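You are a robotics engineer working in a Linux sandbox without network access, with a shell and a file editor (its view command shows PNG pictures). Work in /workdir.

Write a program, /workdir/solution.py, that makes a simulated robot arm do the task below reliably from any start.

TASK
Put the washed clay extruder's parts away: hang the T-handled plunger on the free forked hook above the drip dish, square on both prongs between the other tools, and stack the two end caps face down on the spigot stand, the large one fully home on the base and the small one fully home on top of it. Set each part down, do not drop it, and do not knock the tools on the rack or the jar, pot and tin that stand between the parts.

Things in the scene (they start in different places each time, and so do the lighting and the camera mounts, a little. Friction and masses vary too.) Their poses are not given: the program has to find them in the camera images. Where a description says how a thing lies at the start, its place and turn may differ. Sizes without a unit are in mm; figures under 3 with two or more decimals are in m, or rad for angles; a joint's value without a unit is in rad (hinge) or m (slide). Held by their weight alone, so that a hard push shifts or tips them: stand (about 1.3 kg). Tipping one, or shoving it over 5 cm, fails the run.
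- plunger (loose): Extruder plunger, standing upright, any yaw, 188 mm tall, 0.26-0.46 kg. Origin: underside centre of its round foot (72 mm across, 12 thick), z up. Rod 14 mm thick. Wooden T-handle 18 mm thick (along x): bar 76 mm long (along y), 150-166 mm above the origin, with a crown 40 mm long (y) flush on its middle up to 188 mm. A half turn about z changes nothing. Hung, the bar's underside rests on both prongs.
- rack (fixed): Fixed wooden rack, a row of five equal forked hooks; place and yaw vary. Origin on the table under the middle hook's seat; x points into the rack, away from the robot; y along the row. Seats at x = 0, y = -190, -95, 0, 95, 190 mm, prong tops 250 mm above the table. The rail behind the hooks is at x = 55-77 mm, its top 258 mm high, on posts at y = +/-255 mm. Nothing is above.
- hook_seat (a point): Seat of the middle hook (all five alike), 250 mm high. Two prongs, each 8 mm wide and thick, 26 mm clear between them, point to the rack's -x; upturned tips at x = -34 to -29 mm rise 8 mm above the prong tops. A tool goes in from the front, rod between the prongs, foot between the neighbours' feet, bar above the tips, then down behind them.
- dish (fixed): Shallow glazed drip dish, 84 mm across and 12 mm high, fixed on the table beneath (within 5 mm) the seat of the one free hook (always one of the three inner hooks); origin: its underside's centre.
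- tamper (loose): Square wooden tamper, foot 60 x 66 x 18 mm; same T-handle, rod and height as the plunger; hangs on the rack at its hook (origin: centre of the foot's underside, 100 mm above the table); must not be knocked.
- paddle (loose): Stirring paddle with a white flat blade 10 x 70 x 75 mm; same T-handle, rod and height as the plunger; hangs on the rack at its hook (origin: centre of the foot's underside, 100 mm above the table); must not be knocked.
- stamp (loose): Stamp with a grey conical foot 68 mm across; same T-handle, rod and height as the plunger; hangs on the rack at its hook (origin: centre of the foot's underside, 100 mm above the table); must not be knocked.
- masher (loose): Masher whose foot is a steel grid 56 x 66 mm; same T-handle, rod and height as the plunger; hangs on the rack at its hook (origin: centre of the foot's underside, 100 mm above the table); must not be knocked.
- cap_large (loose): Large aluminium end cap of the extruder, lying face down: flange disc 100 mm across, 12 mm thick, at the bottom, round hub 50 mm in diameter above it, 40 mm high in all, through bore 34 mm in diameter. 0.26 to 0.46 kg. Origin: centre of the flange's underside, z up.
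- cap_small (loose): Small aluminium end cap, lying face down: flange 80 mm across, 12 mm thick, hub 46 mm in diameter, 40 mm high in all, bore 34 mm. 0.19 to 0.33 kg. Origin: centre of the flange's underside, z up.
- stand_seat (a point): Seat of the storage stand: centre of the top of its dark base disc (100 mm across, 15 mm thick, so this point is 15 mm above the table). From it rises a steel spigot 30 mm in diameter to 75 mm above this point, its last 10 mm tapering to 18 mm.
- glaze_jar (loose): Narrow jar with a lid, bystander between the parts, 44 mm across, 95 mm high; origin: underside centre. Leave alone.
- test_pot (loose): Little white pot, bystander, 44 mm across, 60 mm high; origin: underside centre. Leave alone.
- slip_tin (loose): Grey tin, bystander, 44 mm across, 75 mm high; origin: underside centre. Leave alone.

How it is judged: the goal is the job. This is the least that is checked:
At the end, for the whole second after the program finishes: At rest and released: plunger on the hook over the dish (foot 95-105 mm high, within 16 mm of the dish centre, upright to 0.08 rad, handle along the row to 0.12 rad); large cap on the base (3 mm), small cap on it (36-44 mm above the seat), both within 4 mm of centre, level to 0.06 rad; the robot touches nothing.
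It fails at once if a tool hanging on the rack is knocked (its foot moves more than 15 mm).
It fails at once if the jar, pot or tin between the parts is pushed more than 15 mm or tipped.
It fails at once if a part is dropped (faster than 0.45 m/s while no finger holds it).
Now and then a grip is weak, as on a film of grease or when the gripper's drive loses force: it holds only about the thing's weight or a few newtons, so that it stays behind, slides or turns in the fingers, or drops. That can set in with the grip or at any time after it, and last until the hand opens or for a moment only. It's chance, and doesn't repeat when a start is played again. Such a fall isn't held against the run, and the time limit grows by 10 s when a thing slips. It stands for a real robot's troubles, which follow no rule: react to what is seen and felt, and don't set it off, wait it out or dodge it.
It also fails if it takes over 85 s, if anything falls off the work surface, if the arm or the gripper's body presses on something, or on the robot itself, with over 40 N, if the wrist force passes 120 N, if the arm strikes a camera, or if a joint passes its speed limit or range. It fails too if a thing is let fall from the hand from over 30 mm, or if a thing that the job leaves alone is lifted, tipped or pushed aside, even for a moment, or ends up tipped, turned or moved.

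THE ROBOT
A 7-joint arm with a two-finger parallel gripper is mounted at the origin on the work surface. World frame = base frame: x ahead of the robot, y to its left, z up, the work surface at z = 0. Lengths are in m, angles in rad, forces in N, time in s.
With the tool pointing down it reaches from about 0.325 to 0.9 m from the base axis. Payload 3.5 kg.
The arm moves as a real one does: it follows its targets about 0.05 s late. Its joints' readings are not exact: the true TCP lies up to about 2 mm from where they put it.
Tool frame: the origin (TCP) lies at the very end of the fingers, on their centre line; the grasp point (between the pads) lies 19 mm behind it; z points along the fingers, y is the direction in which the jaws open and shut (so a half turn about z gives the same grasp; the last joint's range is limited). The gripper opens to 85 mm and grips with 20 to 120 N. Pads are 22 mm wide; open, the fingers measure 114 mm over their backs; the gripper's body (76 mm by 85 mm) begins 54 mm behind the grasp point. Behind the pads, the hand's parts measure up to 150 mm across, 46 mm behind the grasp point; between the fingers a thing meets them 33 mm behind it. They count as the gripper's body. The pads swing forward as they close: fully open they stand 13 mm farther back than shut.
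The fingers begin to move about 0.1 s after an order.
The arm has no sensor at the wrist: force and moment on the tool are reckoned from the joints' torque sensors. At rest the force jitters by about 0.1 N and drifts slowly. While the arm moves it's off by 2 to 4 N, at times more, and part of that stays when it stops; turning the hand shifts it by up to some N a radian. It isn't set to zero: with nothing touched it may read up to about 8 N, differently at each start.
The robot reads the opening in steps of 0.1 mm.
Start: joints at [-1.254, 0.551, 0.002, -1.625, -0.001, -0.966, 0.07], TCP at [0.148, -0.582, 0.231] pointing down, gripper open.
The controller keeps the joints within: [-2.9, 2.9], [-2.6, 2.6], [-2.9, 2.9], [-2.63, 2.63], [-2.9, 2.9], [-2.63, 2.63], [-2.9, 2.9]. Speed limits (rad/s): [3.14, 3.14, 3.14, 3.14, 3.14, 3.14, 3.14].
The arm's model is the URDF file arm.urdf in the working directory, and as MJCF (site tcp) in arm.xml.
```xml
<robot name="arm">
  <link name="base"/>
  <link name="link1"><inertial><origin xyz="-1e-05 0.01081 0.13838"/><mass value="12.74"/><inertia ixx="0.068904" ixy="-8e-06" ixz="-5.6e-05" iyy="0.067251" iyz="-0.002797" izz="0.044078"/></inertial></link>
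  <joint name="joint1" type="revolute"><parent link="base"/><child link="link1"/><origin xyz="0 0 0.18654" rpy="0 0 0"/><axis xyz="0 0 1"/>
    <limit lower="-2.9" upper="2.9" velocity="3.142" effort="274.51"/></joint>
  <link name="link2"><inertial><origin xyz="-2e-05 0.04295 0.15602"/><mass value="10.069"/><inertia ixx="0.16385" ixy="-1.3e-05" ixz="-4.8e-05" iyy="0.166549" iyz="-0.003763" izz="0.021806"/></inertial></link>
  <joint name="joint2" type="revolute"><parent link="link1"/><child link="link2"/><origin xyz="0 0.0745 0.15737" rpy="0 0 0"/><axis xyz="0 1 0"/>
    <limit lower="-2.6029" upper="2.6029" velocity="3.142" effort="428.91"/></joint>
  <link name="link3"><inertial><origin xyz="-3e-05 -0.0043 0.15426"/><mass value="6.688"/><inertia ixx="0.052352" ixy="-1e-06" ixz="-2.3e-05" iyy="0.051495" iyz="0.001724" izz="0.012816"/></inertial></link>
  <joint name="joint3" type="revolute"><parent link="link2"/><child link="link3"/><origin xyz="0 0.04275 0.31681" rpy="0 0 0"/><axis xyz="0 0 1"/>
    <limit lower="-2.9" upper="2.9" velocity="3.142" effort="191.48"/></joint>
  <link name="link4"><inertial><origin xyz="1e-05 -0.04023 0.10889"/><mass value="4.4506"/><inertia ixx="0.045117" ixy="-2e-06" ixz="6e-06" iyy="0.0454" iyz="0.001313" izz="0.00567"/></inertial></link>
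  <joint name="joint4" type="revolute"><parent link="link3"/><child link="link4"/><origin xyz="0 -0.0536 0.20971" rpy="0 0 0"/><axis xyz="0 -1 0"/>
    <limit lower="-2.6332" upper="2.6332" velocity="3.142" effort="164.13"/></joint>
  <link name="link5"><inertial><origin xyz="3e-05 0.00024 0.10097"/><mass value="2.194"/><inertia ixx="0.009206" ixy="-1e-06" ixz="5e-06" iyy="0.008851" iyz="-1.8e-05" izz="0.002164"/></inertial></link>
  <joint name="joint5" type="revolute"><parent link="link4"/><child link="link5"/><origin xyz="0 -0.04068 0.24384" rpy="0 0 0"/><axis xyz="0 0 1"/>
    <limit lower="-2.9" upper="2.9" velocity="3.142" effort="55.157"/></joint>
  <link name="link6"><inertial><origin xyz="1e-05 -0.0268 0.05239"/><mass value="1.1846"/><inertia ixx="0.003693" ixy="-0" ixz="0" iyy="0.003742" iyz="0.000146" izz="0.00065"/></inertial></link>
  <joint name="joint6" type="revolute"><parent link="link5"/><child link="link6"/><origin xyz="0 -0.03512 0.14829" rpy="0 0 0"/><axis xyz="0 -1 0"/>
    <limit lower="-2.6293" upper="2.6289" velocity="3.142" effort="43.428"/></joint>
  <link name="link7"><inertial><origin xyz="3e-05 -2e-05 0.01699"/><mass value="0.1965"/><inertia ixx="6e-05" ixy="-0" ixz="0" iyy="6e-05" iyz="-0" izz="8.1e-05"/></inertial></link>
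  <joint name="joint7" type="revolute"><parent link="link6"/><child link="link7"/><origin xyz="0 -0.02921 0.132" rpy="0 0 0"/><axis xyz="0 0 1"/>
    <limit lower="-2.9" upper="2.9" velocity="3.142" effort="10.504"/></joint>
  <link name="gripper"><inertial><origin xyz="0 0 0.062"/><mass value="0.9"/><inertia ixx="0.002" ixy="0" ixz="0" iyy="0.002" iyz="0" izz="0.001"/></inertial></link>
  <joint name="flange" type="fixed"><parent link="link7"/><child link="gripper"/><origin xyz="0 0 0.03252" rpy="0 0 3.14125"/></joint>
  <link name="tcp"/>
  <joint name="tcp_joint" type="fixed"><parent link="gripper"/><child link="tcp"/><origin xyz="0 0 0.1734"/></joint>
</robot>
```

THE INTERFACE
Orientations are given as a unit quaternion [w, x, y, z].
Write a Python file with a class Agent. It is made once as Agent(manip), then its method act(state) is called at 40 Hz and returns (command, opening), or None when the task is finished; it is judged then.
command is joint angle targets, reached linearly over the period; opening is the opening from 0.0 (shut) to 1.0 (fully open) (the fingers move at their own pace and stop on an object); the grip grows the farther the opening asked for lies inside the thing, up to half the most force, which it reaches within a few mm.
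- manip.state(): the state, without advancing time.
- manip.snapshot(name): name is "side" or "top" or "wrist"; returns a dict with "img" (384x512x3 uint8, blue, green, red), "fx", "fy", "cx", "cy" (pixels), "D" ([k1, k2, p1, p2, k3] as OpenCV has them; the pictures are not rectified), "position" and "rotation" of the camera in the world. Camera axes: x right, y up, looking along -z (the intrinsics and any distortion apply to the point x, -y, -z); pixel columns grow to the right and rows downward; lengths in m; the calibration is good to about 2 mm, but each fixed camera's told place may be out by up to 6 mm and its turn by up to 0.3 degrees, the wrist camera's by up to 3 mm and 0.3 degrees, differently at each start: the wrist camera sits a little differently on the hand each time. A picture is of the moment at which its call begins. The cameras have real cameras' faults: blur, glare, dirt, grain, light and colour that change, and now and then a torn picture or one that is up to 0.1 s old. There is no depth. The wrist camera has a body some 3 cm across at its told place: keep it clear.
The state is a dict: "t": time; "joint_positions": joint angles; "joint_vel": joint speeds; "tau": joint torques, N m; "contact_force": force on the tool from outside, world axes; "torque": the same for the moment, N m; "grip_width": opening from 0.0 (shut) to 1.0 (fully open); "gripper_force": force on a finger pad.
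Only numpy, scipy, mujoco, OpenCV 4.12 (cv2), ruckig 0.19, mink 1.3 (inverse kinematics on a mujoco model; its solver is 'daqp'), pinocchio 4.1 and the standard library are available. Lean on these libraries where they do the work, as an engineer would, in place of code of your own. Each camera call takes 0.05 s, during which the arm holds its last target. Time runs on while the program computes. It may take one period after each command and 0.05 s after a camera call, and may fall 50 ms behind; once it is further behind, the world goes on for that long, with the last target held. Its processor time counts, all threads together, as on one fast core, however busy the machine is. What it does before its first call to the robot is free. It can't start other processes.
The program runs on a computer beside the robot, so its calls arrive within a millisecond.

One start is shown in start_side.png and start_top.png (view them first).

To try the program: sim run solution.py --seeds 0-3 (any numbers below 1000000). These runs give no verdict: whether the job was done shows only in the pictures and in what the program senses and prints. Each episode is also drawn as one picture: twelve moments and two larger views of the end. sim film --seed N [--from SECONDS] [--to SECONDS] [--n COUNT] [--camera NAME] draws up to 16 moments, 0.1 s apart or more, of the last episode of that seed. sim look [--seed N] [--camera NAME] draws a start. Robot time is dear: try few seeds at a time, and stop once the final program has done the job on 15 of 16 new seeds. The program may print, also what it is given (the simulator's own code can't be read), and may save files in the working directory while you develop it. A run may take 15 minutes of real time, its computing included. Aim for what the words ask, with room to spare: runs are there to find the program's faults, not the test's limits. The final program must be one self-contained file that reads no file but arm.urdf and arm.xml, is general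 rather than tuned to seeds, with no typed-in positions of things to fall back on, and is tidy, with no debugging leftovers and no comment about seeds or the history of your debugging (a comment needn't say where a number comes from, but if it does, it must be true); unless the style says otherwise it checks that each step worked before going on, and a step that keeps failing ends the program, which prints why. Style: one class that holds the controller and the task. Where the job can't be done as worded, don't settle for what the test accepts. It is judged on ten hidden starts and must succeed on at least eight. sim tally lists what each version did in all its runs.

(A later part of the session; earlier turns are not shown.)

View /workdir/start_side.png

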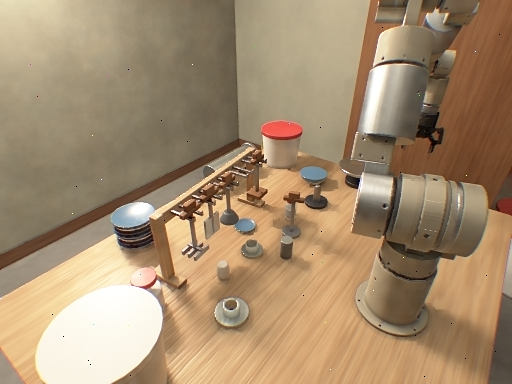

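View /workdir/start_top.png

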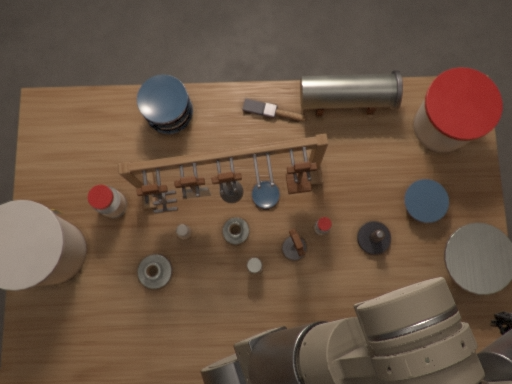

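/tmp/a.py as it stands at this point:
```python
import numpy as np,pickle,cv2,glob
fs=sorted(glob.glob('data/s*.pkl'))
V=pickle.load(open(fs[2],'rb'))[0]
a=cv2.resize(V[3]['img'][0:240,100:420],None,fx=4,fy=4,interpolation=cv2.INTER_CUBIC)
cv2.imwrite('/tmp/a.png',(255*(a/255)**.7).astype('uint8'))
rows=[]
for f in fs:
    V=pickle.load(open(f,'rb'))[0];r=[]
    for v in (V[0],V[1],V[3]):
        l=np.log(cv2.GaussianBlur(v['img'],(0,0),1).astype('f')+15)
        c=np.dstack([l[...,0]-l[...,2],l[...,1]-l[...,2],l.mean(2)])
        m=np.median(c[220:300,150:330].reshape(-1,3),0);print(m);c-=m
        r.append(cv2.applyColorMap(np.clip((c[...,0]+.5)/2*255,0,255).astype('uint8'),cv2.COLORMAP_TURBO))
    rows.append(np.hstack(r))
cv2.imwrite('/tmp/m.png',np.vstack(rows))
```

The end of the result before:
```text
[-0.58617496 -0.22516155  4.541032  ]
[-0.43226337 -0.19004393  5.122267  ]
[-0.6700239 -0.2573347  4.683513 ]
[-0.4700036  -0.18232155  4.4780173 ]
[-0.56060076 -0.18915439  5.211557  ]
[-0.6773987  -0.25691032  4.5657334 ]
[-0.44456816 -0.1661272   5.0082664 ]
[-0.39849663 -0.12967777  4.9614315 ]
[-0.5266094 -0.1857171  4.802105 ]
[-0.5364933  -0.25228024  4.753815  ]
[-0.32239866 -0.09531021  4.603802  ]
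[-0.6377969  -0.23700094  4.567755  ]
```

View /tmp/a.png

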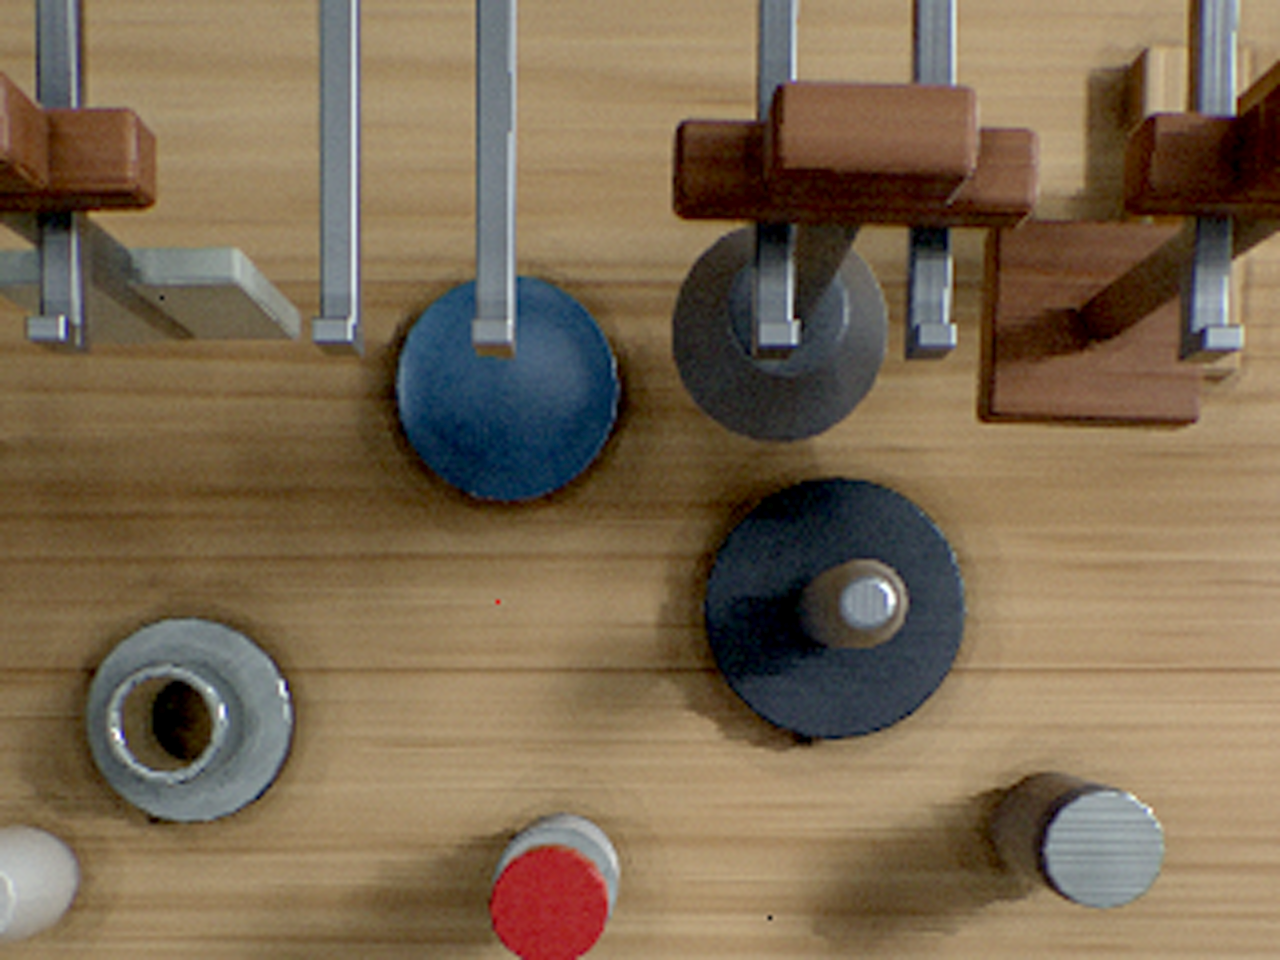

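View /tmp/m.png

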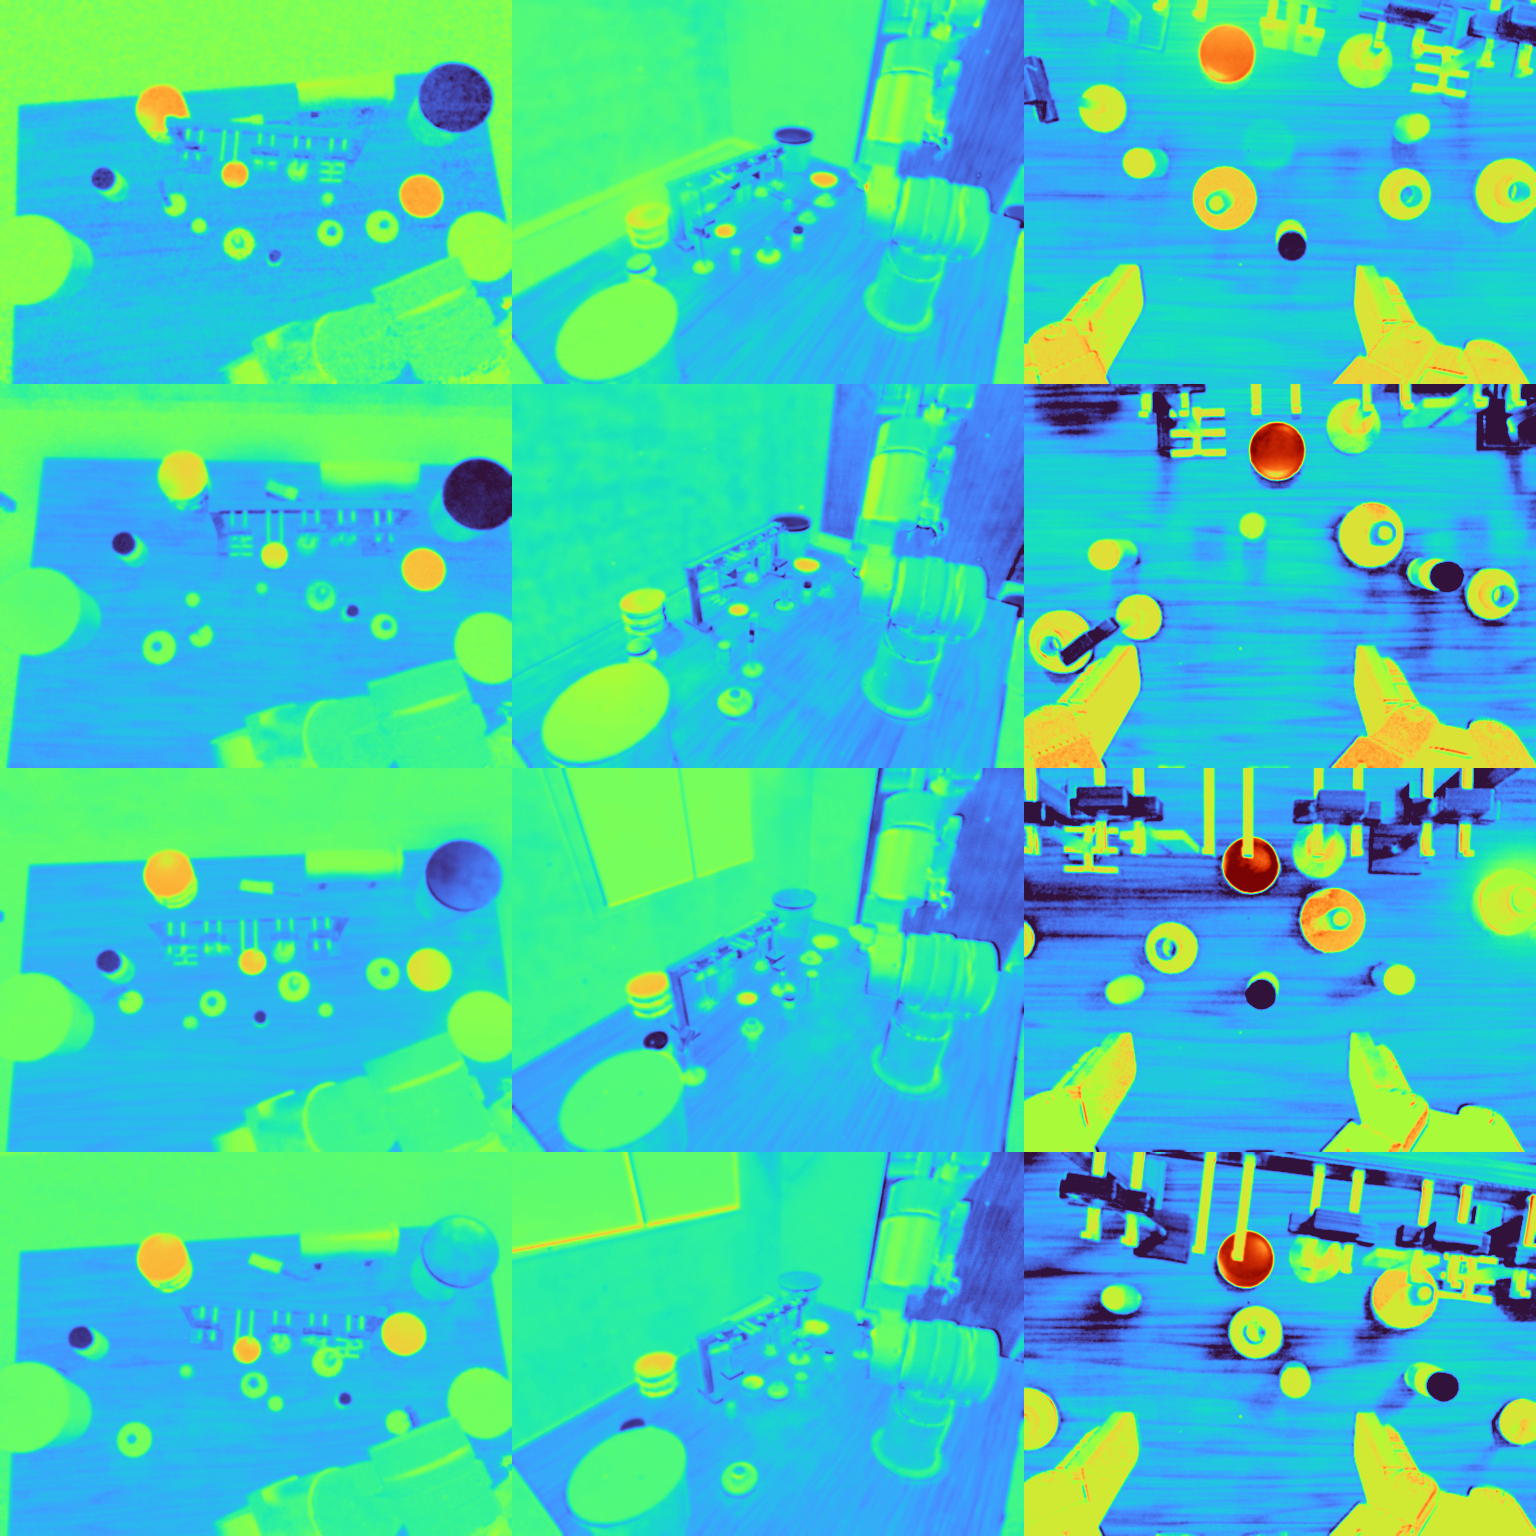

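```bash
cd /workdir; cat > solution.py <<'E'
"""Put the clay extruder's parts away: plunger on the free hook, both caps on the spigot.

Things are found by matching their edges in the pictures. Each destination is measured with the
wrist camera from the orientation in which the part will be set down, and the part is measured in
the fingers with the same camera, so the camera's mounting error largely cancels.

A hand pose is (x, y, z, yaw, pitch) of the TCP: yaw is the heading of the camera's side of the
hand, and pitch leans the hand about the jaw axis, away from that heading. The poses of things are
4x4 matrices. Units are m, rad, N and s.
"""
from itertools import product
from types import SimpleNamespace as Record

import cv2
import mink
import mujoco
import numpy as np
import ruckig
from scipy import ndimage
from scipy.spatial.transform import Rotation

DT = 0.025
STROKE = 0.085
SEAT_Z, SPIGOT_TOP, TAPER = 0.015, 0.090, 0.010
HOOK_PITCH, HOOK_Z, HUNG_Z = 0.095, 0.250, 0.100
CARRY_Z = 0.120  # underside of a carried part: above the jar, the spigot and the hook tips
MARGIN = 0.030  # clearance below which a plan is penalised
FAST, CAREFUL, CREEP = 0.5, 0.2, 0.02
BUMP, TOUCH = 25.0, 7.0  # force changes that mean a collision, and an intended contact
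ATTEMPTS = 5

# Cylinders are (radius, bottom, top); boxes are (centre, half sizes); bores are (radius, height);
# a face is (radius, height, colour) of a circle on an upward surface.
HANDLE = [((0, 0, 0.158), (0.0085, 0.0375, 0.0075)), ((0, 0, 0.169), (0.0089, 0.0195, 0.0186))]
STAND = [(0.050, 0, SEAT_Z), (0.015, SEAT_Z, SPIGOT_TOP - TAPER), (0.009, 0.089, SPIGOT_TOP)]
PRONGS = [box for y in (-0.017, 0.017) for box in (
    ((0.0105, y, HOOK_Z - 0.004), (0.0445, 0.004, 0.004)),
    ((-0.0315, y, HOOK_Z + 0.004), (0.0025, 0.004, 0.004)))]
SHAPES = {
    "dish": dict(cylinders=[(0.042, 0.011, 0.012)], face=(0.030, 0.008, "blue")),
    "stand": dict(cylinders=STAND, face=(0.040, SEAT_Z, "dark")),
    "large cap": dict(cylinders=[(0.050, 0, 0.012), (0.025, 0.012, 0.040)],
                      bores=[(0.017, 0.040)], face=(0.042, 0.012, "grey")),
    "small cap": dict(cylinders=[(0.040, 0, 0.012), (0.023, 0.012, 0.040)],
                      bores=[(0.017, 0.040)], face=(0.034, 0.012, "grey")),
    "plunger": dict(cylinders=[(0.036, 0, 0.012), (0.007, 0.012, 0.150)], boxes=HANDLE,
                    face=(0.026, 0.012, "grey")),
    "jar": dict(cylinders=[(0.022, 0, 0.078), (0.020, 0.078, 0.095)], face=(0.012, 0.095, "red")),
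    "tin": dict(cylinders=[(0.022, 0, 0.075)], face=(0.014, 0.075, "grey")),
    "pot": dict(cylinders=[(0.022, 0, 0.060)], face=(0.014, 0.060, "grey")),
}
STACKED = dict(cylinders=[(0.050, 0, 0.027), (0.025, 0.027, 0.055)] + STAND[1:])

# A grasp is (part's yaw in the hand, width, height on the part, depth in the fingers, cost).
# The large cap is held shallow because the spigot rises through it between the fingers.
GRASPS = {
    "plunger": [(np.pi / 2, 0.018, 0.177, 0.015, 0.0), (0.0, 0.040, 0.180, 0.010, 0.6)],
    "large cap": [(0.0, 0.050, 0.033, 0.009, 0.0)],
    "small cap": [(0.0, 0.046, 0.030, 0.012, 0.0)],
}
PITCHES = (0.0, 0.25, 0.5)
JAW_ROOM = 0.026  # how much wider than a part the jaws open
REST_Z = {"plunger": HUNG_Z, "large cap": SEAT_Z, "small cap": SEAT_Z + 0.040}


def wrap(angle):
    return (angle + np.pi) % (2 * np.pi) - np.pi


def transforms(params):
    """Matrices for rows of (x, y, z, yaw, turn about y, turn about x)."""
    params = np.asarray(params, float)
    out = np.zeros(params.shape[:-1] + (4, 4))
    turns = Rotation.from_euler("ZYX", params[..., 3:].reshape(-1, 3)).as_matrix()
    out[..., :3, :3] = turns.reshape(params.shape[:-1] + (3, 3))
    out[..., :3, 3] = params[..., :3]
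    out[..., 3, 3] = 1
    return out


def upright(x, y, z=0.0, yaw=0.0):
    return transforms([x, y, z, yaw, 0, 0])


def tool_frames(poses):
    poses = np.asarray(poses)
    roll = np.full(poses.shape[:-1] + (1,), np.pi)
    return transforms(np.concatenate([poses * [1, 1, 1, 1, -1], roll], -1))


def apply(frame, points):
    return points @ np.swapaxes(frame[..., :3, :3], -1, -2) + frame[..., None, :3, 3]


def yaw_of(frame):
    return np.arctan2(frame[1, 0], frame[0, 0])


def tilt_of(frame):
    return np.arccos(np.clip(frame[2, 2], -1, 1))


def ring(radius, z, count):
    """Points and tangents of a level circle."""
    a = np.arange(count) * 2 * np.pi / count
    return np.c_[radius * np.cos(a), radius * np.sin(a), np.full(count, z),
                 -np.sin(a), np.cos(a), np.zeros(count)]


def segment(start, end, spacing):
    """Points and tangents of a straight edge."""
    start, along = np.array(start), np.subtract(end, start)
    count = max(1, round(np.linalg.norm(along) / spacing))
    points = start + np.outer((np.arange(count) + 0.5) / count, along)
    return np.c_[points, np.tile(along / np.linalg.norm(along), (count, 1))]


def box_distance(x, y, z, centre, half):
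    dx, dy, dz = (np.abs(v - c) - h for v, c, h in zip((x, y, z), centre, half))
    outside = np.sqrt(np.maximum(dx, 0) ** 2 + np.maximum(dy, 0) ** 2 + np.maximum(dz, 0) ** 2)
    return outside + np.minimum(np.maximum(np.maximum(dx, dy), dz), 0)


def cylinder_distance(rho, z, radius, bottom, top):
    dr, dz = rho - radius, np.maximum(bottom - z, z - top)
    outside = np.sqrt(np.maximum(dr, 0) ** 2 + np.maximum(dz, 0) ** 2)
    return outside + np.minimum(np.maximum(dr, dz), 0)


def shape_distance(shape, points):
    """Signed distance from points, given in the shape's frame, to the shape."""
    x, y, z = np.moveaxis(points, -1, 0)
    rho = np.sqrt(x * x + y * y)
    return np.min([cylinder_distance(rho, z, *c) for c in shape.get("cylinders", ())]
                  + [box_distance(x, y, z, *b) for b in shape.get("boxes", ())], axis=0)


def visible_edges(shape, eye, spacing=0.004):
    """Points and tangents of the shape's edges and outlines that can be seen from `eye`."""
    edges = [ring(r, z, round(2 * np.pi * r / spacing)) for r, z in shape.get("bores", ())]
    for r, bottom, top in shape.get("cylinders", ()):
        edges.append(ring(r, top, round(2 * np.pi * r / spacing)))
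        if top - bottom > 0.005:
            edges.append(ring(r, bottom, round(np.pi * r / spacing)))
        if top - bottom > 0.05 and np.hypot(*eye[:2]) > r:
            for side in (-1, 1):
                a = np.arctan2(eye[1], eye[0]) + side * np.arccos(r / np.hypot(*eye[:2]))
                x, y = r * np.cos(a), r * np.sin(a)
                edges.append(segment((x, y, bottom), (x, y, top), 2 * spacing))
    for centre, half in shape.get("boxes", ()):
        for axis, a, b in product(range(3), (-1, 1), (-1, 1)):
            ends = [centre + np.roll([end, a, b], axis) * half for end in (-1, 1)]
            edges.append(segment(*ends, spacing))
    edges = np.vstack(edges)
    rays = eye - edges[:, :3]
    rays /= np.linalg.norm(rays, axis=1, keepdims=True)
    along = edges[:, None, :3] + rays[:, None] * np.geomspace(0.001, 0.2, 28)[:, None]
    return edges[shape_distance(shape, along).min(1) > -0.0002]


def rack_shape(free, reach):
    """The hooks within `reach` places of the free one, with their tools' handles and the rail,
    in the free hook's frame; `free` is its place in the row, -1, 0 or 1."""
    boxes = [((0.066, -free * HOOK_PITCH, 0.247), (0.011, 0.266, 0.011))] if reach > 1 else []
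    for k in range(max(-2 - free, -reach), min(2 - free, reach) + 1):
        boxes += [(np.add(c, (0, k * HOOK_PITCH, 0)), h) for c, h in PRONGS]
        if k and reach > 1:
            boxes += [(np.add(c, (0, k * HOOK_PITCH, HUNG_Z)), h) for c, h in HANDLE]
    return dict(boxes=boxes)


def hand_spheres(opening):
    """Rows of (x, y, z, radius) that cover fingers, body, wrist and camera, in the tool frame."""
    y, knuckle = opening / 2, 0.049 + 0.012 * opening / STROKE
    half = [(0, y + 0.004, -0.014, 0.011), (0, y + 0.006, -0.032, 0.012),
            (0, y + 0.016, -0.050, 0.015), (0, knuckle, -0.068, 0.016),
            (0, knuckle - 0.004, -0.090, 0.016), (0, 0.030, -0.075, 0.020),
            (0.018, 0.022, -0.093, 0.021), (-0.018, 0.022, -0.093, 0.021)]
    axis = [(0, 0, z, 0.043) for z in (-0.120, -0.145, -0.170)]
    axis += [(0, 0, z, 0.050) for z in (-0.210, -0.245, -0.280)] + [(0, 0, -0.340, 0.085)]
    camera = [(0.081, 0.014, -0.143, 0.024), (0.055, 0.010, -0.150, 0.016)]
    return np.vstack([half, np.multiply(half, (1, -1, 1, 1)), axis, camera])


def part_spheres(name, in_hand):
    """Spheres that cover the rim, and the handle if any, of a part, in the tool frame."""
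    rim = ring(SHAPES[name]["cylinders"][0][0] - 0.006, 0.006, 16)[:, :3]
    spheres = np.c_[rim, np.full(len(rim), 0.007)]
    if name == "plunger":
        spheres = np.vstack([spheres, (0, 0.030, 0.158, 0.010), (0, -0.030, 0.158, 0.010)])
    return np.c_[apply(in_hand, spheres[:, :3]), spheres[:, 3]]


def hand_for(in_hand, positions, yaw):
    """The hand poses that put a held part upright at `positions`."""
    pitch = np.arctan2(in_hand[0, 2], -in_hand[2, 2])
    offset = tool_frames([0, 0, 0, yaw, pitch])[:3, :3] @ in_hand[:3, 3]
    positions = np.asarray(positions)
    return np.concatenate([positions - offset,
                           np.broadcast_to([yaw, pitch], positions.shape[:-1] + (2,))], -1)


def subdivide(paths, count):
    """Polylines (..., corners, n) with each leg cut into `count` pieces."""
    knots = np.arange(paths.shape[-2])
    s = np.linspace(0, knots[-1], count * knots[-1] + 1)
    return np.maximum(1 - np.abs(s[:, None] - knots), 0) @ paths


class Agent:
    """The task is a generator that yields once per control period. A step that goes wrong raises
    RuntimeError; the part is then looked for again and the step repeated, a few times at most."""

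    def __init__(self, manip):
        cv2.setNumThreads(1)
        self.manip = manip
        self.rng = np.random.default_rng(0)
        model = mujoco.MjModel.from_xml_path("arm.xml")
        self.target = mink.Configuration(model)
        self.sensed = mink.Configuration(model)
        self.tcp_task = mink.FrameTask("tcp", "site", 1.0, 1.0)
        # Leaning sideways is left to the elbow, which keeps the wrist clear of its singularity.
        self.posture = mink.PostureTask(model, np.array([0, 0, 0.002, 0, 0.01, 0, 0]))
        self.posture.set_target(np.zeros(7))
        self.limits = [mink.ConfigurationLimit(model),
                       mink.VelocityLimit(model, {f"joint{i}": 2.5 for i in range(1, 8)})]
        self.state = self.pose = self.task = None
        self.opening = STROKE
        self.things = {}  # name -> pose of everything that stands on the table or is put away
        self.hook = self.free_place = self.clutter = None
        self.seen_from = {}  # destination -> hand orientation from which it was last measured
        self.held = None
        self.way_out = []  # hand poses that lead from where the hand is back to free space

    def act(self, state):
        self.state = state
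        if self.task is None:
            self.target.update(np.array(state["joint_positions"]))
            tcp = self.tcp()
            self.pose = np.r_[tcp[:3, 3], yaw_of(tcp), 0.0]
            self.task = self.run()
        try:
            next(self.task)
        except StopIteration:
            return None
        return self.target.q.copy(), self.opening / STROKE

    def report(self, text):
        print(f"{self.state['t']:5.1f} s  {text}")

    # ---------------------------------------------------------------- the task

    def run(self):
        try:
            yield from self.survey()
            for name in GRASPS:
                yield from self.put_away(name)
            self.report("all parts are put away")
        except RuntimeError as error:
            self.report(f"stopping: {error}")

    def put_away(self, name):
        for _ in range(ATTEMPTS):
            try:
                plan = self.plan(name)
                yield from self.measure_destination(name, plan)
                yield from self.pick(name, plan)
                yield from self.place(name, plan)
            except RuntimeError as error:
                self.report(f"{name}: {error}")
                yield from self.recover(name)
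            if self.is_home(name):
                self.report(f"{name}: in place")
                return
        raise RuntimeError(f"the {name} is not in place after {ATTEMPTS} attempts")

    def home(self, name):
        base = self.hook if name == "plunger" else self.things["stand"]
        return np.r_[base[:2, 3], REST_Z[name]]

    def is_home(self, name):
        pose = self.things[name]
        error = pose[:3, 3] - self.home(name)
        if name == "plunger":
            square = abs(np.sin(yaw_of(pose) - yaw_of(self.hook))) < 0.1
            return square and np.hypot(*error[:2]) < 0.012 and abs(error[2]) < 0.007
        return np.hypot(*error[:2]) < 0.008 and abs(error[2]) < 0.008

    def measure_destination(self, name, plan):
        key = "hook" if name == "plunger" else "stand"
        if np.allclose(self.seen_from.get(key, np.inf), plan.look[3:], atol=0.05):
            return
        yield from self.travel(plan.look)
        if name == "plunger":
            self.hook = yield from self.measure(
                "hook", rack_shape(self.free_place, 1), self.hook, (0.006, 0.006, 0.004, 0.03, 0, 0))
        else:
            yield from self.measure_stand()
        self.seen_from[key] = plan.look[3:]

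    def measure_stand(self):
        shape = STACKED if self.is_home("large cap") else SHAPES["stand"]
        self.things["stand"] = yield from self.measure(
            "stand", shape, self.things["stand"], (0.006, 0.006, 0, 0, 0, 0))

    def pick(self, name, plan):
        self.opening = plan.width + JAW_ROOM
        yield from self.travel(self.pick_path(name, plan)[-1])
        spread = (0.006, 0.006, 0, 0.12 if name == "plunger" else 0, 0, 0)
        self.things[name] = yield from self.measure(name, SHAPES[name], self.things[name], spread)
        path = self.pick_path(name, plan)
        self.way_out = path[1:]
        yield from self.move(path[::-1], CAREFUL)
        yield from self.wait(0.1)
        self.opening = 0.0
        yield from self.wait_for_fingers()
        if abs(self.width() - plan.width) > 0.005:
            raise RuntimeError(f"the fingers closed on {self.width() * 1000:.0f} mm")
        self.held = Record(name=name, width=self.width(), in_hand=plan.in_hand)
        yield from self.move(path[1:], CAREFUL)
        self.way_out = []
        yield from self.measure_held()

    def place(self, name, plan):
        yield from self.travel(self.place_path(name, plan, self.held.in_hand)[-1])
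        yield from self.measure_held()
        path = self.place_path(name, plan, self.held.in_hand)
        self.way_out = path[1:]
        yield from self.move(path[:0:-1], CAREFUL)
        if name != "plunger":
            yield from self.thread()
        yield from self.set_down(path[0, 2])
        self.things[name] = self.tcp() @ self.held.in_hand
        yield from self.release()
        self.way_out = [plan.look] if name == "plunger" else path[1:]
        yield from self.retreat()
        spread = (0.003, 0.003, 0.005, 0.04 if name == "plunger" else 0, 0, 0)
        self.things[name] = yield from self.measure(name, SHAPES[name], self.things[name], spread)
        if name == "large cap":
            yield from self.measure_stand()

    def thread(self):
        """Lower the held cap over the spigot's taper, giving way to the side it pushes to."""
        depth = self.pose[2] - (self.held_pose()[2, 3] - (SPIGOT_TOP - TAPER - 0.006))
        for _ in range(8):
            push = yield from self.feel_down(depth, 2 * CREEP)
            if push is None:
                return
            self.report(f"easing off the spigot, force {np.round(push, 1)}")
            side = 0.001 * push[:2] / max(np.hypot(*push[:2]), 1.0)
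            yield from self.move([self.pose + np.r_[side, 0.003, 0, 0]], CAREFUL)
        raise RuntimeError("it does not go over the spigot")

    def set_down(self, height):
        """Lower the hand until the held part rests, which is expected at `height`."""
        if self.pose[2] > height + 0.010:
            yield from self.move([np.r_[self.pose[:2], height + 0.008, self.pose[3:]]], CAREFUL / 2)
        push = yield from self.feel_down(height - 0.008, CREEP)
        if push is None:
            raise RuntimeError("nothing bears it where it should rest")

    def release(self):
        self.opening = min(self.held.width + JAW_ROOM, STROKE)
        self.held = None
        yield from self.wait_for_fingers()

    def retreat(self):
        if len(self.way_out):
            yield from self.move(self.way_out, CAREFUL)
        self.way_out = []

    def recover(self, name):
        raise RuntimeError("no recovery")
        yield

    # ---------------------------------------------------------------- planning

    def plan(self, name):
        """Choose the grasp, the hand's headings and the ways in and out with the most room."""
        exits = np.array([(0, 0)] + [(r * np.cos(a), r * np.sin(a)) for r in (0.035, 0.07)
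                                     for a in np.arange(8) * np.pi / 4])
        plans = []
        for (turn, width, height, depth, cost), pitch in product(GRASPS[name], PITCHES):
            tool = tool_frames([0, 0, height, 0, pitch]) @ upright(0, 0, depth)
            in_hand = np.linalg.inv(tool) @ upright(0, 0, 0, turn)
            plan = Record(turn=turn, width=width, in_hand=in_hand, cost=cost + 0.6 * pitch)
            bodies = hand_spheres(width + JAW_ROOM), part_spheres(name, in_hand)
            plans.append(plan)
            for step, at in (("pick", self.things[name][:3, 3]), ("place", self.home(name))):
                bearing = np.arctan2(at[1], at[0])
                if name == "plunger":
                    yaw = yaw_of(self.things[name] if step == "pick" else self.hook) - turn
                    yaws = bearing + wrap(yaw - bearing + np.array([0, np.pi]))
                else:
                    yaws = bearing + np.linspace(-2.4, 2.4, 17)
                ways = exits[:1] if (name, step) == ("plunger", "place") else exits
                corners = self.way_up(at, ways) if step == "pick" else self.way_off(name, ways)
                paths = np.array([hand_for(in_hand, corners, yaw) for yaw in yaws])
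                ignore = (name, "stand") if step == "place" and name != "plunger" else (name,)
                costs = (self.risk(subdivide(paths, 2), bodies, ignore)
                         + 0.05 * np.abs(yaws - bearing)[:, None] + 2 * np.hypot(*ways.T))
                i, j = np.unravel_index(costs.argmin(), costs.shape)
                setattr(plan, step, Record(yaw=yaws[i], exit=ways[j], path=paths[i, j]))
                plan.cost += costs[i, j]
        plan = min(plans, key=lambda p: p.cost)
        plan.look = plan.place.path[-1]
        if name == "plunger":
            plan.look = plan.place.path[0] + (0, 0, 0.075, 0, 0)
        return plan

    @staticmethod
    def way_up(at, exits):
        """Corners of a part's way from where it stands to carrying height, for each exit."""
        rises = np.maximum((at[2], at[2] + 0.015, 0.075, CARRY_Z), at[2])
        corners = np.zeros((len(exits), 4, 3))
        corners[..., :2] = at[:2] + exits[:, None] * np.array([0, 0, 1, 1])[:, None]
        corners[..., 2] = rises
        return corners

    def way_off(self, name, exits):
        """Corners of a part's way from its home to free space, for each exit."""
        if name == "plunger":
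            return apply(self.hook, np.array(
                [(0, 0, HUNG_Z), (0, 0, CARRY_Z), (-0.1, 0, CARRY_Z)]))[None]
        corners = np.tile(self.home(name), (len(exits), 3, 1))
        corners[:, 2, :2] += exits
        corners[:, 1:, 2] = SPIGOT_TOP + 0.010, CARRY_Z
        return corners

    def pick_path(self, name, plan):
        pose, yaw = self.things[name], plan.pick.yaw
        if name == "plunger":
            yaw += wrap(2 * (yaw_of(pose) - plan.turn - yaw)) / 2
        return hand_for(plan.in_hand, self.way_up(pose[:3, 3], plan.pick.exit[None])[0], yaw)

    def place_path(self, name, plan, in_hand):
        yaw = plan.place.yaw
        if name == "plunger":
            yaw += wrap(2 * (yaw_of(self.hook) - plan.turn - yaw)) / 2
        return hand_for(in_hand, self.way_off(name, plan.place.exit[None])[0], yaw)

    def room(self, points, ignore=()):
        """Distance from points to the nearest obstacle."""
        points = points.astype(np.float32)
        x, y, z = np.moveaxis(apply(np.linalg.inv(self.hook).astype(np.float32), points), -1, 0)
        row = y + self.free_place * HOOK_PITCH
        place = np.clip(np.round(row / HOOK_PITCH), -2, 2)
        side = row - place * HOOK_PITCH
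        tool = np.minimum(box_distance(x, side, z, (0, 0, 0.109), (0.031, 0.034, 0.009)),
                          cylinder_distance(np.sqrt(x * x + side * side), z, 0.035, HUNG_Z, 0.135))
        tool = np.minimum(tool, box_distance(x, side, z, (0, 0, 0.194), (0.009, 0.038, 0.094)))
        distances = [np.where(place == self.free_place, 1.0, tool),
                     box_distance(x, side, z, (0.011, 0, HOOK_Z), (0.045, 0.021, 0.008)),
                     box_distance(x, row, z, (0.066, 0, 0.247), (0.011, 0.266, 0.011)),
                     box_distance(x, np.abs(row), z, (0.066, 0.255, 0.13), (0.013, 0.013, 0.13)),
                     box_distance(x, np.abs(row), z, (0.066, 0.255, 0.008), (0.06, 0.02, 0.008))]
        cells = np.rint((points - self.clutter.origin) / self.clutter.cell).astype(int)
        cells = np.clip(cells, 0, np.array(self.clutter.distance.shape) - 1)
        distances.append(self.clutter.distance[tuple(np.moveaxis(cells, -1, 0))])
        for name, pose in self.things.items():
            if name not in ignore:
                local = apply(np.linalg.inv(pose).astype(np.float32), points)
                near = (np.abs(local[..., :2]) < 0.16).all(-1)
                distance = np.ones(near.shape, np.float32)
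                distance[near] = shape_distance(SHAPES[name], local[near])
                distances.append(distance)
        return np.min(distances, axis=0)

    def clearance(self, poses, spheres, ignore):
        centres = apply(tool_frames(poses), spheres[:, :3])
        return (self.room(centres, ignore) - spheres[:, 3]).min(-1)

    def risk(self, paths, bodies, ignore):
        """Cost of paths (..., poses, 5) for passing close to things or leaving the workspace."""
        cost = 0.0
        for spheres in bodies:
            lack = np.maximum(1 - self.clearance(paths, spheres, ignore) / MARGIN, 0) ** 3
            cost = cost + 4 * lack.max(-1) + 4 * lack.mean(-1)
        wrist = apply(tool_frames(paths), np.array([(0, 0, -0.338)]))[..., 0, :]
        inside = np.maximum(0.335 - np.hypot(paths[..., 0], paths[..., 1]),
                            0.300 - np.hypot(wrist[..., 0], wrist[..., 1]))
        twist = np.abs(paths[..., 3] - np.arctan2(paths[..., 1], paths[..., 0])) - 2.55
        return cost + 200 * np.maximum(inside, 0).max(-1) + 100 * np.maximum(twist, 0).max(-1)

    def route(self, goal):
        """A smooth curve to `goal` that keeps clear of things and, with a part in the hand,
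        passes over bare table where it can, in case the part falls."""
        start, span = self.pose, goal - self.pose
        across = np.array([-span[1], span[0], 0]) / max(np.hypot(*span[:2]), 1e-6)
        bends = np.linspace(-0.27, 0.27, 7)
        lifts = [(0, 0)] if self.held else list(product((0, 0.42), repeat=2))
        controls = np.array([[start[:3], start[:3] + span[:3] / 3 + a * across,
                              goal[:3] - span[:3] / 3 + b * across, goal[:3]]
                             for _ in lifts for a, b in product(bends, bends)])
        floors = np.repeat(lifts, len(bends) ** 2, axis=0)
        controls[:, 1:3, 2] = np.maximum(controls[:, 1:3, 2], floors)
        s = np.linspace(0, 1, 61)[:, None]
        curves = np.hstack([(1 - s) ** 3, 3 * s * (1 - s) ** 2, 3 * s * s * (1 - s), s ** 3]) @ controls
        angles = start[3:] + span[3:] * s * s * (3 - 2 * s)
        paths = np.concatenate([curves, np.broadcast_to(angles, (len(curves), len(s), 2))], -1)
        costs = 2 * np.linalg.norm(np.diff(curves, axis=1), axis=2).sum(1)
        samples, bodies, ignore = paths[:, ::4], [hand_spheres(STROKE)], ()
        if self.held:
            name, in_hand = self.held.name, self.held.in_hand
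            bodies, ignore = [hand_spheres(self.held.width), part_spheres(name, in_hand)], (name,)
            ground = (tool_frames(samples) @ in_hand)[..., :2, 3]
            for other in self.things.keys() - {name, "dish"}:
                reach = SHAPES[name]["cylinders"][0][0] + SHAPES[other]["cylinders"][0][0] + MARGIN
                gap = np.linalg.norm(ground - self.things[other][:2, 3], axis=-1)
                costs += 10 * np.maximum(1 - gap / reach, 0).mean(1)
        return paths[(costs + self.risk(samples, bodies, ignore)).argmin()]

    # ---------------------------------------------------------------- motion

    def tcp(self):
        self.sensed.update(np.array(self.state["joint_positions"]))
        return self.sensed.get_transform_frame_to_world("tcp", "site").as_matrix()

    def held_pose(self):
        return self.tcp() @ self.held.in_hand

    def width(self):
        return self.state["grip_width"] * STROKE

    def force(self):
        return np.array(self.state["contact_force"])

    def command(self, pose):
        self.pose = np.array(pose)
        self.tcp_task.set_target(mink.SE3.from_matrix(tool_frames(self.pose)))
        for _ in range(2):
            velocity = mink.solve_ik(self.target, [self.tcp_task, self.posture], DT / 2, "daqp",
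                                     1e-9, limits=self.limits)
            self.target.integrate_inplace(velocity, DT / 2)

    def wait(self, seconds):
        for _ in range(round(seconds / DT)):
            yield

    def wait_for_fingers(self):
        yield from self.wait(0.25)
        for _ in range(20):
            before = self.width()
            yield from self.wait(0.1)
            if abs(self.width() - before) < 0.0003:
                return

    def grip_fault(self):
        if self.held and self.width() < self.held.width - 0.006:
            return "it slipped out of the fingers"
        return None

    def travel(self, goal):
        if np.abs(goal - self.pose).max() > 0.001:
            yield from self.move(self.route(goal), FAST)

    def move(self, corners, speed):
        """Follow a polyline of hand poses; brake and raise on a collision or a lost part."""
        path = np.vstack([self.pose, corners])
        steps, swing = np.diff(path, axis=0), np.diff(np.arctan2(path[:, 1], path[:, 0]))
        seconds = np.max([np.linalg.norm(steps[:, :3], axis=1) / speed, np.abs(swing) / 1.3,
                          np.abs(steps[:, 3] - swing) / 1.8, np.abs(steps[:, 4]) / 0.8], axis=0)
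        knots = np.r_[0, np.cumsum(seconds + 1e-9)]
        otg, ask, out = ruckig.Ruckig(1, DT), ruckig.InputParameter(1), ruckig.OutputParameter(1)
        ask.current_position, ask.target_position = [0.0], [knots[-1]]
        ask.max_velocity, ask.max_acceleration, ask.max_jerk = [1.0], [1.5 / speed], [12 / speed]
        baseline, fault, result = self.force(), None, ruckig.Result.Working
        while result == ruckig.Result.Working:
            result = otg.update(ask, out)
            out.pass_to_input(ask)
            self.command([np.interp(out.new_position[0], knots, column) for column in path.T])
            yield
            if fault is None:
                bumped = np.linalg.norm(self.force() - baseline) > BUMP
                fault = "the hand ran into something" if bumped else self.grip_fault()
                if fault:
                    ask.control_interface = ruckig.ControlInterface.Velocity
                    ask.max_acceleration, ask.max_jerk = [4 / speed], [80 / speed]
        if fault:
            raise RuntimeError(fault)

    def feel_down(self, lowest, speed):
        """Lower the hand until it is resisted. Returns the force, or None at height `lowest`."""
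        yield from self.wait(0.1)
        baseline = self.force()
        while self.pose[2] > lowest:
            self.command(self.pose - (0, 0, speed * DT, 0, 0))
            yield
            if self.grip_fault():
                raise RuntimeError(self.grip_fault())
            push = self.force() - baseline
            if push[2] > TOUCH or np.hypot(*push[:2]) > TOUCH:
                self.command(np.r_[self.pose[:2], self.tcp()[2, 3], self.pose[3:]])
                return push
        return None

    # ---------------------------------------------------------------- vision

    def picture(self, camera):
        shot = self.manip.snapshot(camera)
        matrix = np.array([[shot["fx"], 0, shot["cx"]], [0, shot["fy"], shot["cy"]], [0, 0, 1]])
        axes = Rotation.from_quat(shot["rotation"], scalar_first=True).as_matrix() * (1, -1, -1)
        image = cv2.undistort(shot["img"], matrix, np.asarray(shot["D"]))
        blue, green, red = cv2.split(np.log(image.astype(np.float32) + 15))
        colour = cv2.merge([(blue + green + red) / 3, blue - red, green - red])
        return Record(eye=np.array(shot["position"]), projection=matrix @ axes.T, colour=colour,
                      coarse=self.edge_field(colour, 1.8, 0.07), fine=self.edge_field(colour, 0.8, 0.2))

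    def look(self):
        """A wrist picture, taken once the arm has stood still for longer than a picture can lag."""
        yield from self.wait(0.3)
        return self.picture("wrist")

    @staticmethod
    def edge_field(colour, blur, knee):
        """Per pixel, the colour gradient's doubled angle as a vector that saturates at `knee`."""
        smooth = cv2.GaussianBlur(colour, (0, 0), blur)
        gx, gy = cv2.Sobel(smooth, -1, 1, 0, scale=1 / 8), cv2.Sobel(smooth, -1, 0, 1, scale=1 / 8)
        xx, yy, xy = (cv2.transform(g, np.array([[1.0, 3.0, 3.0]])) for g in (gx * gx, gy * gy, gx * gy))
        total = xx + yy + knee ** 2
        return cv2.merge([(xx - yy) / total, 2 * xy / total])

    @staticmethod
    def project(view, points):
        """Pixel columns and rows of points (a, b, 3), and whether they are in the picture."""
        h = ((points - view.eye) @ view.projection.T).astype(np.float32)
        depth = np.maximum(h[..., 2], 1e-3)
        u, v = h[..., 0] / depth, h[..., 1] / depth
        rows, columns = view.colour.shape[:2]
        return u, v, (u > 4) & (u < columns - 5) & (v > 4) & (v < rows - 5)

    def edge_match(self, view, field, edges, poses):
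        """For each pose, the edges' summed agreement with the picture and the share of them in it."""
        u, v, inside = self.project(view, apply(poses, edges[:, :3]))
        t = (edges[:, 3:] @ np.swapaxes(view.projection @ poses[:, :3, :3], 1, 2)).astype(np.float32)
        du, dv = t[..., 0] - u * t[..., 2], t[..., 1] - v * t[..., 2]
        found = cv2.remap(field, u, v, cv2.INTER_LINEAR)
        match = (found[..., 0] * (dv * dv - du * du) - 2 * found[..., 1] * du * dv)
        return (match * inside / (du * du + dv * dv + 1e-6)).mean(1), inside.mean(1)

    def fit(self, shape, pose, view, spread, axes=None, count=160):
        """The pose near `pose` that best explains a picture, by the cross-entropy method, and its
        score. `spread` is the uncertainty along and about `axes`, as for transforms()."""
        axes = upright(*pose[:3, 3]) if axes is None else axes
        local = np.linalg.inv(axes) @ pose
        edges = visible_edges(shape, apply(np.linalg.inv(pose), view.eye[None])[0])
        spread = np.array(spread)
        best, cloud = np.zeros(6), self.rng.normal(size=(3 * count, 6))
        for field in [view.coarse] * 3 + [view.fine] * 5:
            cloud[0] = best
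            match, seen = self.edge_match(view, field, edges, axes @ transforms(cloud * spread) @ local)
            scores = match / np.maximum(seen, 0.5)
            elite = cloud[np.argsort(-scores)[:count // 10]]
            best = elite[0]
            mixing = self.rng.normal(size=(count, len(elite))) * 1.2 / np.sqrt(len(elite))
            cloud = elite[:len(elite) // 2].mean(0) + mixing @ (elite - elite.mean(0))
        return axes @ transforms(best * spread) @ local, scores.max()

    def measure(self, label, shape, pose, spread, axes=None):
        for _ in range(3):
            view = yield from self.look()
            found, score = self.fit(shape, pose, view, spread, axes)
            if score > 0.15:
                return found
        raise RuntimeError(f"the {label} is not seen where it should be")

    def measure_held(self):
        """Measure how the part sits in the fingers, where it can slide, and turn about the jaw axis."""
        held = self.held
        yield from self.wait(0.1)
        pose = yield from self.measure(held.name, SHAPES[held.name], self.held_pose(),
                                       (0.003, 0.002, 0.003, 0, 0.04, 0), self.tcp())
        held.in_hand = np.linalg.inv(self.tcp()) @ pose

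    def classify(self, view):
        """Add to a view how much each pixel looks like each material, judged against the table."""
        x, y = np.mgrid[0.25:0.75:0.02, -0.5:0.5:0.02]
        u, v, inside = self.project(view, np.dstack([x, y, 0 * x]))
        colour = cv2.GaussianBlur(view.colour, (0, 0), 1.0)
        table = np.median(cv2.remap(colour, u, v, cv2.INTER_NEAREST)[inside], axis=0)
        light, cool, green = cv2.split(colour - table)
        plain = np.clip((cool - 0.12) / 0.2, 0, 1)
        blue, dark = np.clip((cool - 0.75) / 0.4, 0, 1), np.clip((-light - 0.3) / 0.7, 0, 1)
        red = np.clip((-green - 0.15) / 0.4, 0, 1)
        view.material = dict(blue=0.3 * plain + 0.7 * blue * (1 - dark / 2), dark=plain * dark, red=red,
                             grey=plain * (1 - blue / 2) * (1 - dark / 2), any=np.maximum(plain, red))
        return view

    def colour_match(self, view, material, points):
        u, v, inside = self.project(view, points)
        return (cv2.remap(view.material[material], u, v, cv2.INTER_LINEAR) * inside).mean(1)

    def find(self, name, views):
        """The best place on the table for a thing, away from the others, and its score."""
        shape, (radius, height, material) = SHAPES[name], SHAPES[name]["face"]
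        x, y = np.mgrid[0.22:0.78:0.004, -0.52:0.52:0.004]
        spots = np.c_[x.ravel(), y.ravel(), np.zeros(x.size)]
        free = np.ones(len(spots), bool)
        for other in self.things.keys() - {name}:
            if self.things[other][2, 3] < 0.05:
                free &= np.hypot(*(spots - self.things[other][:3, 3]).T[:2]) > 0.045
        face = spots[:, None] + ring(radius, height, 8)[:, :3]
        colours = np.array([self.colour_match(view, material, face) for view in views])
        keep = np.flatnonzero(free & (colours.max(0) > 0.2))
        if not len(keep):
            return None, 0.0
        rims = np.vstack([ring(r, top, 24 if r > 0.019 else 8) for r, _, top in shape["cylinders"]])
        poses = transforms(np.c_[spots[keep], np.zeros((len(keep), 3))])
        match, seen = np.sum([self.edge_match(v, v.coarse, rims, poses) for v in views], axis=0)
        scores = np.zeros(x.shape)
        scores.flat[keep] = (match + 0.5 * colours[:, keep].sum(0)) / (seen + 0.3)
        peaks = np.flatnonzero((scores == ndimage.maximum_filter(scores, 9)) & (scores > 0))
        peaks = peaks[np.argsort(-scores.flat[peaks])[:3]]
        return max((self.confirm(name, spots[i], views) for i in peaks), key=lambda found: found[1])

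    def confirm(self, name, spot, views):
        """Fit a thing near `spot` in each view that shows it; returns the mean pose and a score."""
        shape, (radius, height, material) = SHAPES[name], SHAPES[name]["face"]
        pose, spread = upright(*spot), (0.003, 0.003, 0, 0, 0, 0)
        face = ring(radius, height, 16)[:, :3]
        views = [v for v in views if self.project(v, apply(pose, face)[None])[2].mean() > 0.7]
        if not views:
            return pose, 0.0
        if name == "plunger":
            turns = transforms([(*spot, yaw, 0, 0) for yaw in np.linspace(0, np.pi, 36)])
            handle = visible_edges(dict(boxes=HANDLE), np.array([0, 0, 1.0]))
            match = sum(self.edge_match(v, v.coarse, handle, turns)[0] for v in views)
            pose, spread = turns[match.argmax()], (0.003, 0.003, 0, 0.1, 0, 0)
        fits = [self.fit(shape, pose, view, spread, count=40) for view in views]
        weights = np.array([max(score, 0.01) ** 2 for _, score in fits])
        mean = np.average([p for p, _ in fits], axis=0, weights=weights)
        score = sum(s + 0.5 * self.colour_match(v, material, apply(p, face)[None])[0]
                    for v, (p, s) in zip(views, fits))
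        return upright(*mean[:3, 3], yaw_of(mean)), score / (len(views) + 0.2)

    def scan(self, bearings):
        """Wrist pictures of the table from above everything on it."""
        views = []
        for bearing in bearings:
            pose = np.array([0.45 * np.cos(bearing), 0.45 * np.sin(bearing), 0.42, bearing / 2, 0.25])
            if self.clutter is None:
                yield from self.move([pose], FAST)
            else:
                yield from self.travel(pose)
            views.append(self.classify((yield from self.look())))
        return views

    def survey(self):
        fixed = [self.classify(self.picture(camera)) for camera in ("top", "side")]
        yield from self.move([np.r_[self.pose[:2], 0.36, self.pose[3:]]], FAST)
        views = yield from self.scan((-0.6, 0.0, 0.6))
        self.understand(fixed, views)

    def understand(self, fixed, views):
        for name in SHAPES:
            pose, score = self.find(name, views)
            if score < 0.3:
                raise RuntimeError(f"the {name} is not to be seen")
            self.things[name] = pose
        self.find_rack(fixed[0])
        self.map_clutter(fixed + views)

    def find_rack(self, top):
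        """Which hook is over the dish, and the rack's heading, from the top camera."""
        dish, _ = self.fit(SHAPES["dish"], self.things["dish"], top, (0.007, 0.007, 0, 0, 0, 0))
        fits = []
        for free in (-1, 0, 1):
            shape = rack_shape(free, 4)
            edges = visible_edges(shape, top.eye - dish[:3, 3], 0.012)
            turns = transforms([(*dish[:3, 3], yaw, 0, 0) for yaw in np.linspace(-0.7, 0.7, 71)])
            start = turns[self.edge_match(top, top.fine, edges, turns)[0].argmax()]
            fits.append((*self.fit(shape, start, top, (0.004, 0.004, 0, 0.02, 0, 0), count=40,
                                   ), free))
        pose, _, self.free_place = max(fits, key=lambda found: found[1])
        self.hook = upright(*self.things["dish"][:3, 3], yaw_of(pose))

    def map_clutter(self, views):
        """Distances to all else that stands about: whatever no picture shows to be bare table."""
        cell = 0.01
        grid = np.moveaxis(np.mgrid[0.1:0.8:cell, -0.75:0.75:cell, 0:0.46:cell], 0, -1)
        solid, sightings = grid[..., 2] < 0.33, 0
        for view in views:
            u, v, inside = self.project(view, grid.reshape(-1, grid.shape[2], 3))
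            other = cv2.remap(cv2.dilate(view.material["any"], np.ones((3, 3))), u, v, cv2.INTER_LINEAR)
            solid &= ((other > 0.2) | ~inside).reshape(solid.shape)
            sightings = sightings + inside.reshape(solid.shape)
        solid &= sightings >= 3
        x, y, _ = np.moveaxis(apply(np.linalg.inv(self.hook), grid), -1, 0)
        solid &= (x < -0.07) | (np.abs(y + self.free_place * HOOK_PITCH) > 0.27)
        for name, pose in self.things.items():
            reach = SHAPES[name]["cylinders"][0][0] + 0.02
            solid &= np.linalg.norm(grid[..., :2] - pose[:2, 3], axis=-1) > reach
        solid = ndimage.binary_opening(solid, np.ones((3, 3, 1)))
        solid = np.logical_or.accumulate(solid[..., ::-1], axis=2)[..., ::-1]
        distance = ndimage.distance_transform_edt(~solid, sampling=cell) - cell / 2
        self.clutter = Record(origin=grid[0, 0, 0], cell=cell, distance=distance.astype(np.float32))
E
cat > dev/off.py <<'E'
import sys,pickle,glob,time; sys.path.insert(0,'.')
import numpy as np,cv2
from solution import *
np.set_printoptions(precision=3,suppress=True,linewidth=160)
class M:
    def snapshot(s,n): return s.c
def view(a,c):
    a.manip.c=c; v=a.picture('x'); v.img=cv2.undistort(c['img'],np.array([[c['fx'],0,c['cx']],[0,c['fy'],c['cy']],[0,0,1]]),c['D']); return v
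def draw(a,v,img,shape,pose,k=1,col=(0,255,0)):
    e=visible_edges(shape,apply(np.linalg.inv(pose),v.eye[None])[0])
    u,w,_=a.project(v,apply(pose,e[:,:3])[None])
    for x,y in zip(u[0],w[0]):
        if abs(x)<2e3 and abs(y)<2e3: cv2.circle(img,(int(round((x+.5)*k-.5)),int(round((y+.5)*k-.5))),0 if k==1 else 1,col,-1)
def load(f,verbose=True):
    V=pickle.load(open(f,'rb'))[0]; a=Agent(M()); a.state={'t':0}
    t=time.process_time(); W=[a.classify(view(a,c)) for c in V[:5]]; t1=time.process_time()
    oc=a.confirm; log={}
    def confirm(n,s,v):
        r=oc(n,s,v); log.setdefault(n,[]).append(round(float(r[1]),2)); return r
    a.confirm=confirm
    a.understand(W[:2],W[2:])
    if verbose: print(f,round(t1-t,2),round(time.process_time()-t1,2),a.free_place,round(yaw_of(a.hook),3),log)
    return a,W
if __name__=='__main__':
    rows=[]
    for f in sys.argv[1:]:
        a,W=load(f); r=[]
        for v in (W[0],W[3]):
            im=v.img.copy()
            for n,p in a.things.items(): draw(a,v,im,SHAPES[n],p,col=dict(jar=(255,0,255),tin=(255,255,0),pot=(0,255,255)).get(n,(0,255,0)))
            draw(a,v,im,rack_shape(a.free_place,4),a.hook); r.append(im)
        h=(a.clutter.distance<0).sum(2)[::-1,::-1]
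        r.append(cv2.resize(cv2.applyColorMap((h*7).astype('uint8'),cv2.COLORMAP_TURBO),(512,384),interpolation=0))
        rows.append(np.hstack(r))
        for n in GRASPS:
            t=time.process_time();p=a.plan(n);print('  ',n,round(time.process_time()-t,2),'cost %.2f'%p.cost,p.turn,p.pick.path[0],p.pick.exit,p.place.path[0],p.place.exit)
            a.things[n]=upright(*a.home(n),yaw_of(a.hook))
    cv2.imwrite('/tmp/m.png',np.vstack(rows))
E
OMP_NUM_THREADS=1 OPENBLAS_NUM_THREADS=1 python3 dev/off.py data/s*.pkl
```

```text
Traceback (most recent call last):
  File "/workdir/dev/off.py", line 27, in <module>
    a,W=load(f); r=[]
        ~~~~^^^
  File "/workdir/dev/off.py", line 21, in load
    a.understand(W[:2],W[2:])
    ~~~~~~~~~~~~^^^^^^^^^^^^^
  File "/workdir/solution.py", line 756, in understand
    pose, score = self.find(name, views)
                  ~~~~~~~~~^^^^^^^^^^^^^
  File "/workdir/solution.py", line 703, in find
    colours = np.array([self.colour_match(view, material, face) for view in views])
                        ~~~~~~~~~~~~~~~~~^^^^^^^^^^^^^^^^^^^^^^
  File "/workdir/solution.py", line 691, in colour_match
    return (cv2.remap(view.material[material], u, v, cv2.INTER_LINEAR) * inside).mean(1)
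            ~~~~~~~~~^^^^^^^^^^^^^^^^^^^^^^^^^^^^^^^^^^^^^^^^^^^^^^^^^
cv2.error: OpenCV(4.12.0) /io/opencv/modules/imgproc/src/imgwarp.cpp:1713: error: (-215:Assertion failed) dst.cols < SHRT_MAX && dst.rows < SHRT_MAX && src.cols < SHRT_MAX && src.rows < SHRT_MAX in function 'remap'
```

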